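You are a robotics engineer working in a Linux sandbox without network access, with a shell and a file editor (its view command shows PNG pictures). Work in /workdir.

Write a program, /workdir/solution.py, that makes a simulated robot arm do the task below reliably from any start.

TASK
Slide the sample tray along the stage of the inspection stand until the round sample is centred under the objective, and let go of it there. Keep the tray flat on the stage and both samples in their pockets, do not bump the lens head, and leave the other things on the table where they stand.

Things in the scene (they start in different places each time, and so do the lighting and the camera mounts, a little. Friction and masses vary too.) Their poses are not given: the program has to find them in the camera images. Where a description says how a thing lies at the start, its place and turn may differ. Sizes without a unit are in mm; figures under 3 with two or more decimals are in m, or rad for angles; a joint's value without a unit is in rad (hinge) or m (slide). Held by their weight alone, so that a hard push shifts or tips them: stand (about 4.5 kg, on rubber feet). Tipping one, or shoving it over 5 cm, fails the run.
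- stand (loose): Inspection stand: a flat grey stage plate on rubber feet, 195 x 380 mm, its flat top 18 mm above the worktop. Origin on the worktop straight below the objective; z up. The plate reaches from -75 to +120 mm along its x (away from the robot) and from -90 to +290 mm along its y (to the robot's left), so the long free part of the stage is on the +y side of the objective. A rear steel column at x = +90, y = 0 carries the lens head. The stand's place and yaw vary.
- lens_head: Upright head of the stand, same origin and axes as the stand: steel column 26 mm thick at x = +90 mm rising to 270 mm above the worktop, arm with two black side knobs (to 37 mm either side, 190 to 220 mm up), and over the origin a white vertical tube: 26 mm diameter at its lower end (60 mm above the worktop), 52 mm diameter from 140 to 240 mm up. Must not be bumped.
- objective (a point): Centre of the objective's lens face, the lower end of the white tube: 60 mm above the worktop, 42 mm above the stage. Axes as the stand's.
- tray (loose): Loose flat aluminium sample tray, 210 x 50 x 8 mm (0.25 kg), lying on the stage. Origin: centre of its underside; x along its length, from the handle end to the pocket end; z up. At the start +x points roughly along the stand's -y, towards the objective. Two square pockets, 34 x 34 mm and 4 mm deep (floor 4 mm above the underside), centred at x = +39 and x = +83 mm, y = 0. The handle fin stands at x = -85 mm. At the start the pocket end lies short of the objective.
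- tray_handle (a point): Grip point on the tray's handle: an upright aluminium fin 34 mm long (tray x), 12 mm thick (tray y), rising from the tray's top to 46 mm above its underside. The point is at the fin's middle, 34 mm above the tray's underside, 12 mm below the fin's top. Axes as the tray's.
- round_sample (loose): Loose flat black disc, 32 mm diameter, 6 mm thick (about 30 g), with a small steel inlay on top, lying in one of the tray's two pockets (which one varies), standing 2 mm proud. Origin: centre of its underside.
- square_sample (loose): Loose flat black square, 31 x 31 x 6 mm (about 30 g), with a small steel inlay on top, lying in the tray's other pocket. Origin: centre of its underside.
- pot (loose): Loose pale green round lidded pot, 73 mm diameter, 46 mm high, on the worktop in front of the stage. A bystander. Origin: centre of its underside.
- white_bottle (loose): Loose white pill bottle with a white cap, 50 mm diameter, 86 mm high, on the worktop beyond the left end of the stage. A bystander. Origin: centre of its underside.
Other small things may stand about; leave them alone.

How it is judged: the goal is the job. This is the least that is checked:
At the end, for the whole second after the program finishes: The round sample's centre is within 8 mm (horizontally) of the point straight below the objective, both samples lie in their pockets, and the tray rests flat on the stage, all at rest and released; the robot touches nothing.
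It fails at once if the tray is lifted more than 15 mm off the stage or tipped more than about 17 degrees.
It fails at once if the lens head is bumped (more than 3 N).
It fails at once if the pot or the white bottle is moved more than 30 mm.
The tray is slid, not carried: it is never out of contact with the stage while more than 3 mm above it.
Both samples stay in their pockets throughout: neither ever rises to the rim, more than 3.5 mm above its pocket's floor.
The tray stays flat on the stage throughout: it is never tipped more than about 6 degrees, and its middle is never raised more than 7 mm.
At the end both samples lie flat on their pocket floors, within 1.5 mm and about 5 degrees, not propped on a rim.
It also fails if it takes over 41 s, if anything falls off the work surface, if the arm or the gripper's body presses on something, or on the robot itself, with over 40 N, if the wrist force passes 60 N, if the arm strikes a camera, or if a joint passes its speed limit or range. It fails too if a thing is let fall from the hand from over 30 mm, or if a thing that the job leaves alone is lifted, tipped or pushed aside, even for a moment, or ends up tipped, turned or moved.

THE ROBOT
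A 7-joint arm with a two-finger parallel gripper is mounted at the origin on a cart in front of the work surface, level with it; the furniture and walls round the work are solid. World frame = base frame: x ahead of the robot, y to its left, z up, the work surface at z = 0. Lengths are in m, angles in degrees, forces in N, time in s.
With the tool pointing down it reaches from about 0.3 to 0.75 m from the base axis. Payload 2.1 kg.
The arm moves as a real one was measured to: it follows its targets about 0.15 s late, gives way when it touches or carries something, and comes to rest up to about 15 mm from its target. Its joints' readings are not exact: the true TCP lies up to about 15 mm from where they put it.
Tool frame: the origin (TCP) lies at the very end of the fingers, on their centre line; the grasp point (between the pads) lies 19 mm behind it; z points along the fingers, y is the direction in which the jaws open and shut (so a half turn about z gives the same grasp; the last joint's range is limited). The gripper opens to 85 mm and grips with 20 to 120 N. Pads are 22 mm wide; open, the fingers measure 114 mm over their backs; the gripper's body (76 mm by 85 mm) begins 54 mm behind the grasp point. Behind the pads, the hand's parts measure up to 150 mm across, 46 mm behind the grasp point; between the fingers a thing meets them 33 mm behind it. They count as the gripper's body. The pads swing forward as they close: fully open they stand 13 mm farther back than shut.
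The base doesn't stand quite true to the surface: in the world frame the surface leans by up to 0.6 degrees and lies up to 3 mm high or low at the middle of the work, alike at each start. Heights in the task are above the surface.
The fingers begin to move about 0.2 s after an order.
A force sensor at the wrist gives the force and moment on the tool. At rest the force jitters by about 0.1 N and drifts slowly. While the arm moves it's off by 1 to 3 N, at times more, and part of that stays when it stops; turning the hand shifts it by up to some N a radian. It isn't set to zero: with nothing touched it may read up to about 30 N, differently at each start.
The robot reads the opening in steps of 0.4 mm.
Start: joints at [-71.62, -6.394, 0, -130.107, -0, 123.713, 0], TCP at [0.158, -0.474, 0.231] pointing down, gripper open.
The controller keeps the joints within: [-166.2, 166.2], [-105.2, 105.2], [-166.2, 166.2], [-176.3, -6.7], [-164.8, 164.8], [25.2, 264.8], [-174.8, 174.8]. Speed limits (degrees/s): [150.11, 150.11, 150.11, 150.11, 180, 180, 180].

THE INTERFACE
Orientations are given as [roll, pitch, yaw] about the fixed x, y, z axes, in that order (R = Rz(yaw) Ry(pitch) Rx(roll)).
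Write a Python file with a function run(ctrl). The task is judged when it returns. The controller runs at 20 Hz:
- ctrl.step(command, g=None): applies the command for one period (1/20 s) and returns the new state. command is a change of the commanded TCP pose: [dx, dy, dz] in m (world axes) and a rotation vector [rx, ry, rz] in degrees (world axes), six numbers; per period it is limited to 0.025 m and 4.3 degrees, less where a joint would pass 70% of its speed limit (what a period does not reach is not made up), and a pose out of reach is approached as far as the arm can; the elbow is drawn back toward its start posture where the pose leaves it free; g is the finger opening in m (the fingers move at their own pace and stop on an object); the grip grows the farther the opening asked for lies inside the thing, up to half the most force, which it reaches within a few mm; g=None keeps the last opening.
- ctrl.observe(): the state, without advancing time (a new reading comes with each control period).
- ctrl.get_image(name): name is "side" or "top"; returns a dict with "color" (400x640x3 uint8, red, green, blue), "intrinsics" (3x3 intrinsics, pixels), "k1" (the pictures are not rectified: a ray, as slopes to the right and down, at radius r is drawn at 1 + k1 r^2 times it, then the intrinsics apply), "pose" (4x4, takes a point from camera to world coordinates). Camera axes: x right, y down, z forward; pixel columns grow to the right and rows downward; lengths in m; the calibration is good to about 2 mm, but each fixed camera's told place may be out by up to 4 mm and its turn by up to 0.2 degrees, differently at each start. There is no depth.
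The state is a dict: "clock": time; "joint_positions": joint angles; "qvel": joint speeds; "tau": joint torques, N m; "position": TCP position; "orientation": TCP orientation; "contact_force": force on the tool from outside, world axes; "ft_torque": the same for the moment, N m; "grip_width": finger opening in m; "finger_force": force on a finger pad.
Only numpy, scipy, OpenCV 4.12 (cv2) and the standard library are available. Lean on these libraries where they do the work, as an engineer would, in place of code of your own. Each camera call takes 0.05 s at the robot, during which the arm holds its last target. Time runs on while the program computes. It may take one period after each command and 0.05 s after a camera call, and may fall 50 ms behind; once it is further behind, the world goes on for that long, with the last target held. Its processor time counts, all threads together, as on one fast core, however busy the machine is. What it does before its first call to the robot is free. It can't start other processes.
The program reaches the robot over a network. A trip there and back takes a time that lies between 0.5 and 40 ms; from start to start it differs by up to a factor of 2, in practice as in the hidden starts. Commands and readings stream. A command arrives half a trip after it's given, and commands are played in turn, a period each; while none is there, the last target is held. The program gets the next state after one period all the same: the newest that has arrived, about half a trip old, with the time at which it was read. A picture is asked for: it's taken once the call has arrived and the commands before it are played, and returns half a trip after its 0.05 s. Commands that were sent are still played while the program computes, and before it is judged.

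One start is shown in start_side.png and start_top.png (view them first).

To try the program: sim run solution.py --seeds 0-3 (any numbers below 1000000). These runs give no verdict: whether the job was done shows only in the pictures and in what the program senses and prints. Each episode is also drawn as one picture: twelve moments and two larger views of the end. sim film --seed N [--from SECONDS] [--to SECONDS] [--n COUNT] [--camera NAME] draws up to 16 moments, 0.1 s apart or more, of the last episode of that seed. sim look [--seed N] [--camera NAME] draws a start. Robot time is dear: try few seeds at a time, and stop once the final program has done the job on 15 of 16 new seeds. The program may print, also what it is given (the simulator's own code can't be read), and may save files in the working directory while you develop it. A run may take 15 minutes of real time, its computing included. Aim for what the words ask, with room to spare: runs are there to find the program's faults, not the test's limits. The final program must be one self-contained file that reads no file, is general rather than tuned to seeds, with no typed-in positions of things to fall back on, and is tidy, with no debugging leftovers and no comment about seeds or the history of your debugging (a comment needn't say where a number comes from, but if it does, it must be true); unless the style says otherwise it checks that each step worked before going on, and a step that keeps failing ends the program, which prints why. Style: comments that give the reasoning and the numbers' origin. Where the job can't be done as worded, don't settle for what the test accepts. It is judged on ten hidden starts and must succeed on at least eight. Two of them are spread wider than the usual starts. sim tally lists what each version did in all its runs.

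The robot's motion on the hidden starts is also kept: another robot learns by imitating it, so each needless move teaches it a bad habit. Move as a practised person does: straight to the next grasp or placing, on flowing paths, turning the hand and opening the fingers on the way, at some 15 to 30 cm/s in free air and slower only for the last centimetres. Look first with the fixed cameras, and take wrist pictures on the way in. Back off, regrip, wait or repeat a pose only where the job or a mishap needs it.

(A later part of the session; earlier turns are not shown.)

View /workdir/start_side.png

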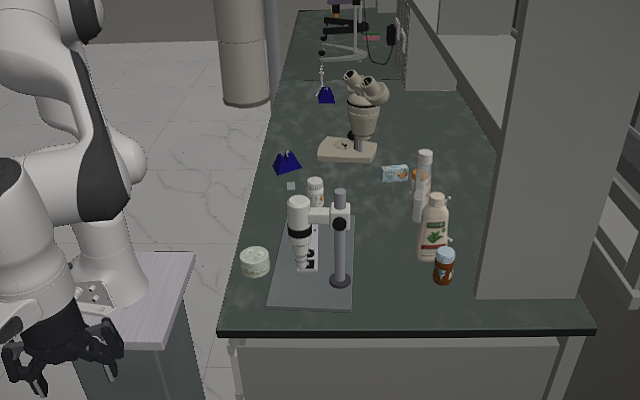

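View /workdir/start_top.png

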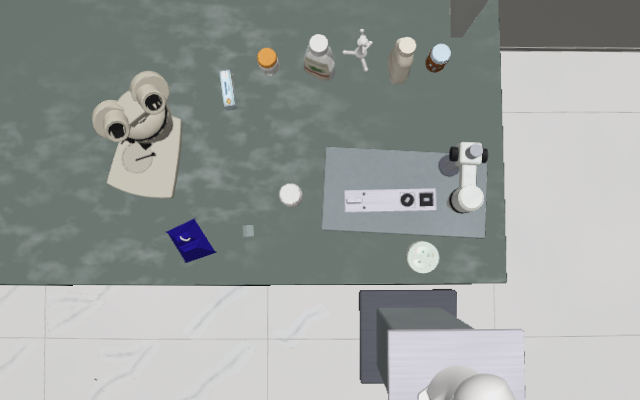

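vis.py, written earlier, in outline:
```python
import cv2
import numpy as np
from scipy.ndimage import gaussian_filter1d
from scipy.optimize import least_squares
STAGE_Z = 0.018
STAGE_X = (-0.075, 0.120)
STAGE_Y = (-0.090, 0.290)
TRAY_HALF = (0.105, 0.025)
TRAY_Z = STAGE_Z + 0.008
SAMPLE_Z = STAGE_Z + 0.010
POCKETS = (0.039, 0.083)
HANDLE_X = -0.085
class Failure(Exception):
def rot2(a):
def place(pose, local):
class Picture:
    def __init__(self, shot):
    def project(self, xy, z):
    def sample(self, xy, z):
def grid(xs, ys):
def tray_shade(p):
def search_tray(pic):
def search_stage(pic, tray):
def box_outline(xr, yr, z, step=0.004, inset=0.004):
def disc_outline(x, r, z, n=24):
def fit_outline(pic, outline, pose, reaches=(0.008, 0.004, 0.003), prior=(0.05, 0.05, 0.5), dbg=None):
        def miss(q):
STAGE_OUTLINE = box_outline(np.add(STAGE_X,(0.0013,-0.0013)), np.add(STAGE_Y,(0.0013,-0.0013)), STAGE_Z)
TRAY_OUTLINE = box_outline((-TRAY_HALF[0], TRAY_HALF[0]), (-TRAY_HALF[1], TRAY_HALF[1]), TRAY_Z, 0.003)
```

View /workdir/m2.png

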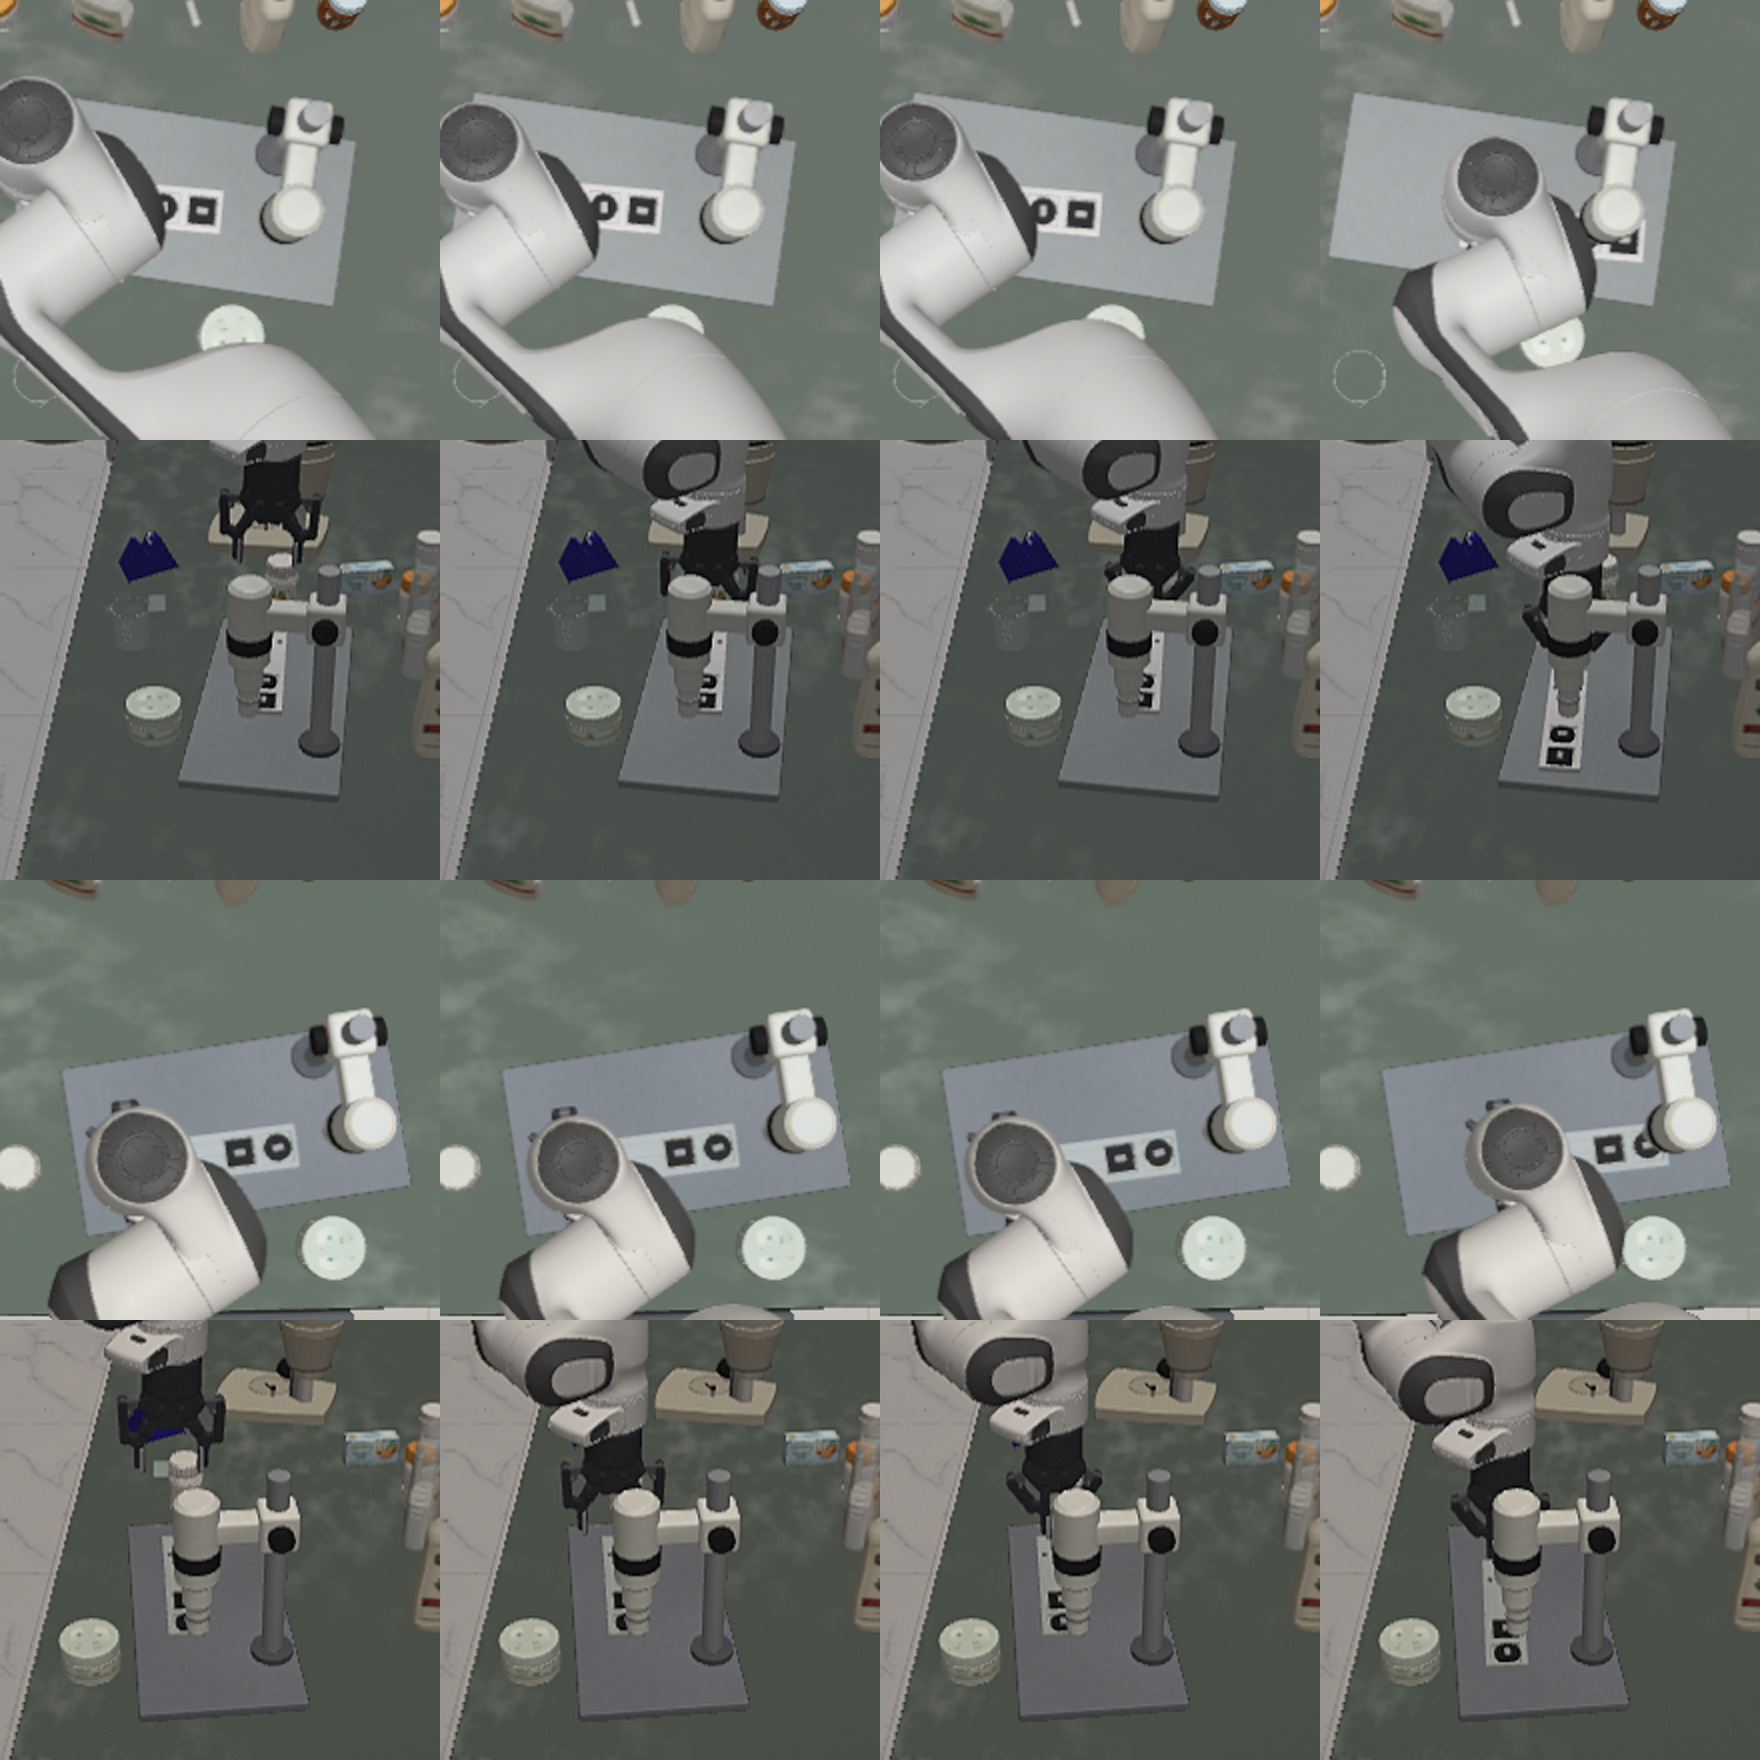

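```bash
cd /workdir; cat > a2.py <<'E'
from vis import *
import pickle,sys
from scipy.spatial.transform import Rotation as Rot
np.set_printoptions(precision=1,suppress=True,linewidth=200)
def f(p): return np.r_[p[:2]*1e3,np.degrees(p[2])]
def draw(pic,dbg,c,s=8,h=30):
    x0,y0=(c-h).astype(int)
    im=cv2.resize(pic.color[y0:y0+2*h,x0:x0+2*h,::-1].astype(np.uint8),None,fx=s,fy=s,interpolation=cv2.INTER_CUBIC)
    for e,z,ok,good,_ in dbg:
        uv=(pic.project(e,z)-(x0,y0)+.5)*s-.5
        for p,o,g in zip(uv,ok,good):
            if o: cv2.circle(im,tuple(np.round(p).astype(int)),1,(0,255,0) if g else (0,0,255),-1)
    return im
rows=[]
for fn in sys.argv[1:]:
    L,P,tr,st,pk=pickle.load(open(fn,'rb'))
    other=sum(POCKETS)-pk
    sq=box_outline((other-.0155,other+.0155),(-.0155,.0155),SAMPLE_Z,0.003,0.005); sq[:,2:4]*=-1
    di=disc_outline(pk,0.016,SAMPLE_Z); di[:,2:4]*=-1
    O=np.vstack([TRAY_OUTLINE[TRAY_OUTLINE[:,0]>0],sq,di])
    sp=Picture(P['start']['side'])
    SO=STAGE_OUTLINE[STAGE_OUTLINE[:,1]<0.15]
    s2,g=fit_outline(sp,SO,st,reaches=(0.02,0.008,0.004))
    print('stage',f(st),f(s2),g.mean())
    def hand(k):
        s=P[k]['s'];R=Rot.from_euler('xyz',s['orientation'],degrees=True).as_matrix()
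        y=np.arctan2(R[1,0],R[0,0]); return np.r_[s['position'][:2]-rot2(y)@(HANDLE_X,0),y]
    row=[]
    for k in ('start','open','shut'):
        pic=Picture(P[k]['top']);dbg=[]
        q,g=fit_outline(pic,O,tr,dbg=dbg)
        print(k,f(q),'handle',place(q,(HANDLE_X,0))*1e3,'round',place(q,(pk,0))*1e3,'%.2f'%g.mean(),'hand',f(hand(k)),place(hand(k),(pk,0))*1e3)
    row.append(draw(pic,dbg,pic.project(place(q,(.06,0)),TRAY_Z)))
    off=q-hand('shut')
    for k in ('end','rel','up'):
        q0=hand('end')+off
        pic=Picture(P[k]['top'])
        q,g=fit_outline(pic,O,q0)
        pic=Picture(P[k]['side']);dbg=[]
        q2,g2=fit_outline(pic,O,q0+s2-st,dbg=dbg)
        print(k,'pred',(place(q0,(pk,0))-st[:2])*1e3,'top',(place(q,(pk,0))-st[:2])*1e3,'%.2f'%g.mean(),'side',(place(q2,(pk,0))-s2[:2])*1e3,'%.2f'%g2.mean(),np.degrees([q0[2],q[2],q2[2]]))
        row.append(draw(pic,dbg,pic.project(place(q2,(.06,0)),TRAY_Z)))
    rows.append(np.hstack(row))
cv2.imwrite('m2.png',np.vstack(rows))
E
python3 a2.py data/e5235.pkl data/e4601.pkl
```

View /workdir/m2.png

```text
stage [523.5 126.4  -8.5] [519.4 121.   -8.4] 1.0
start [553.4 282.8 -95.2] handle [561.2 367.4] round [549.8 243.9] 0.95 hand [ 184.4 -555.1  -71.6] [ 196.7 -592.1]
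open [553.5 282.8 -95.3] handle [561.3 367.4] round [549.9 244. ] 0.82 hand [554.1 283.3 -95.1] [550.6 244.5]
shut [549.4 284.  -94.7] handle [556.4 368.7] round [546.2 245.2] 0.73 hand [555.7 284.3 -95.1] [552.2 245.4]
end pred [-6.3 -0.5] top [-5.7  0.3] 0.42 side [-6.6  1.5] 0.86 [-94.5 -95.5 -94.8]
rel pred [-6.3 -0.5] top [-5.4  0.2] 0.42 side [-6.7  1. ] 0.86 [-94.5 -96.2 -94.8]
up pred [-6.3 -0.5] top [-6.1  0.1] 0.47 side [-6.7  0.8] 0.87 [-94.5 -95.6 -94.8]
stage [460.2  37.1   7.7] [465.7  22.8   7.5] 0.9393939393939394
start [435.9 176.8 -83.7] handle [426.7 261.3] round [445.   94.3] 0.98 hand [ 184.4 -555.1  -71.6] [ 210.6 -633.9]
open [435.9 176.8 -83.8] handle [426.7 261.3] round [445.   94.3] 0.95 hand [436.8 176.4 -83.7] [445.9  93.9]
shut [428.7 176.  -83.5] handle [419.1 260.5] round [438.   93.6] 0.91 hand [439.3 176.6 -83.6] [448.6  94.2]
end pred [-14.1  -1. ] top [-14.    0.5] 0.76 side [-14.2   2.4] 0.66 [-84.8 -84.6 -84.7]
rel pred [-14.1  -1. ] top [-14.2   0.3] 0.74 side [-14.2   2. ] 0.68 [-84.8 -84.7 -84.5]
up pred [-14.1  -1. ] top [-14.2   0.3] 0.77 side [-14.2   2.1] 0.68 [-84.8 -84.6 -84.6]
```

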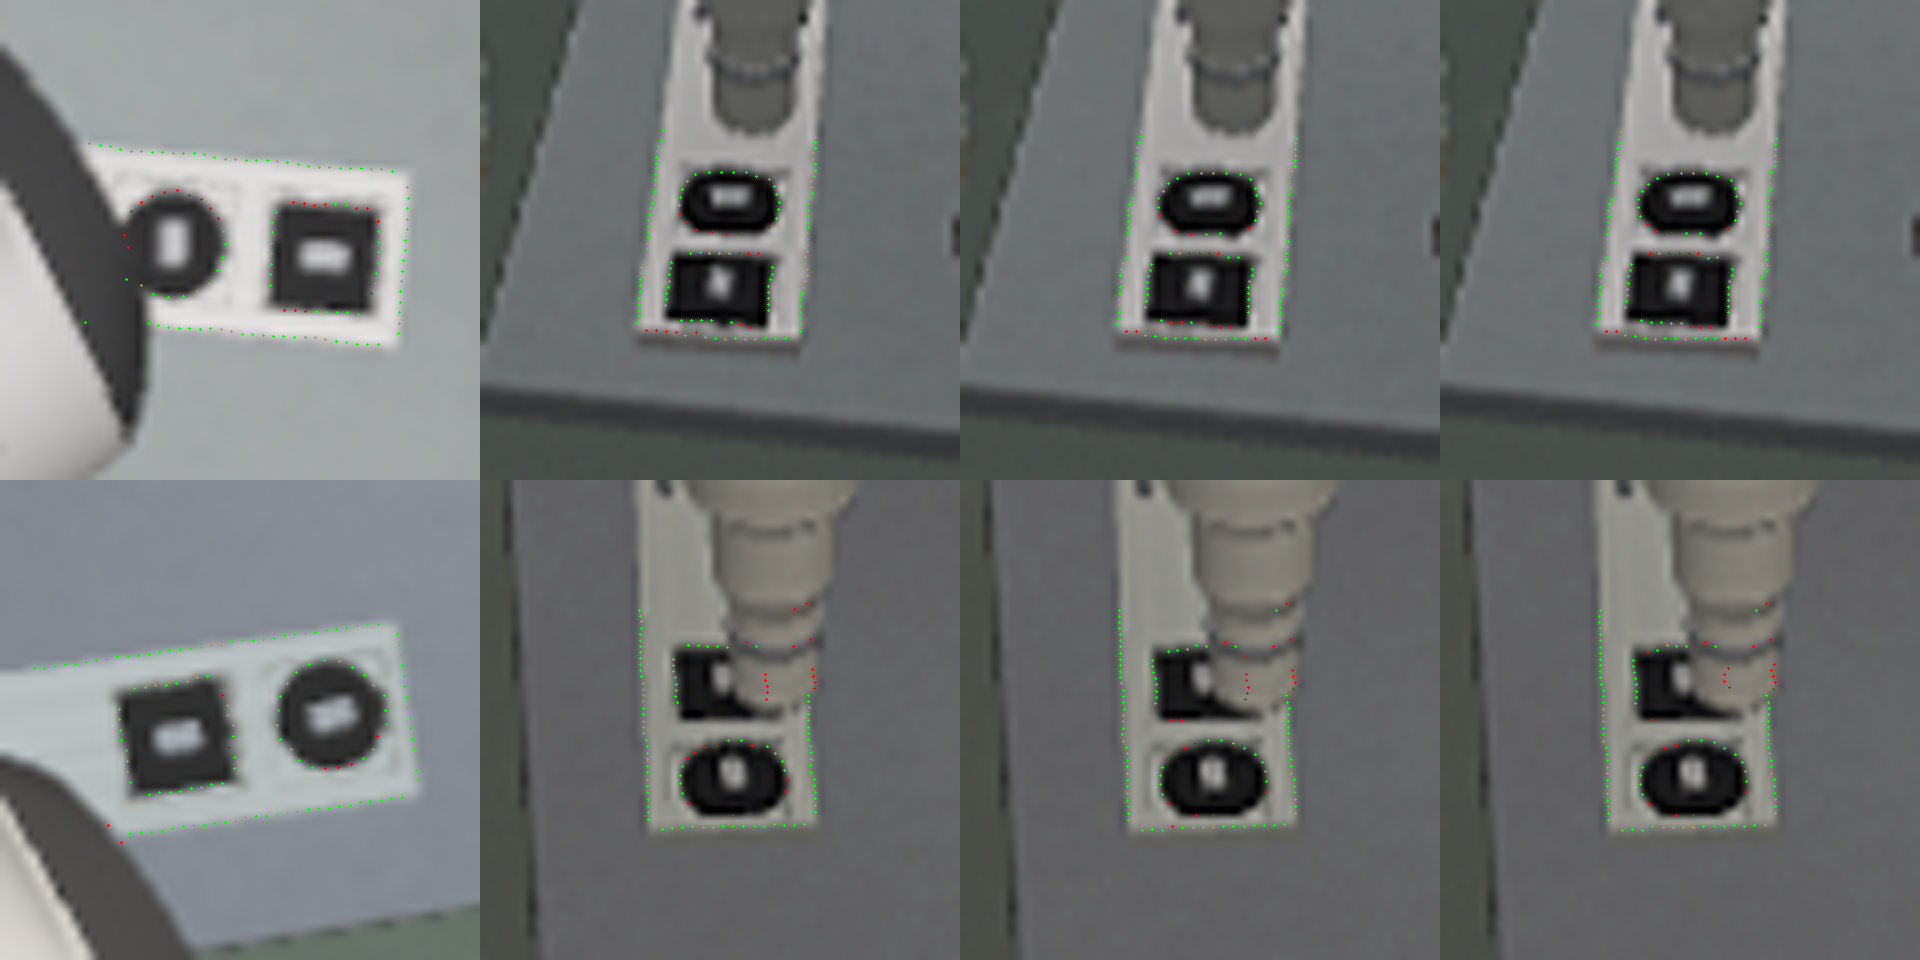

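```bash
cd /workdir; cat > a3.py <<'E'
from vis import *
import pickle,sys
from scipy.spatial.transform import Rotation as Rot
rows=[]
for fn in sys.argv[1:]:
    L,P,tr,st,pk=pickle.load(open(fn,'rb'))
    sp=Picture(P['start']['side'])
    s2,g=fit_outline(sp,STAGE_OUTLINE[STAGE_OUTLINE[:,1]<0.15],st,reaches=(0.02,0.008,0.004))
    row=[]
    for k in ('hover','up'):
        s=P[k]['s'];R=Rot.from_euler('xyz',s['orientation'],degrees=True).as_matrix()
        pic=Picture(P[k]['side'])
        G=grid(np.arange(-0.16,0.04,0.0005),np.arange(0.1,-0.1,-0.0005))
        W=s['position']+G[...,:1]*R[:,2]+G[...,1:]*R[:,1]+np.r_[(s2-st)[:2],0]
        im=pic.sample(W[...,:2],W[...,2]); bg=sp.sample(W[...,:2],W[...,2])
        for I in (im*1.8,255*np.clip(1-im.max(-1)/bg.max(-1),0,1)[...,None].repeat(3,-1)):
            I=np.clip(I,0,255).astype(np.uint8)[...,::-1].copy()
            I[320,:]=(0,0,255);I[:,200]=(0,0,255)
            row.append(I)
    rows.append(np.hstack(row))
cv2.imwrite('m2.png',np.vstack(rows))
E
python3 a3.py data/e5235.pkl data/e4601.pkl
```

View /workdir/m2.png

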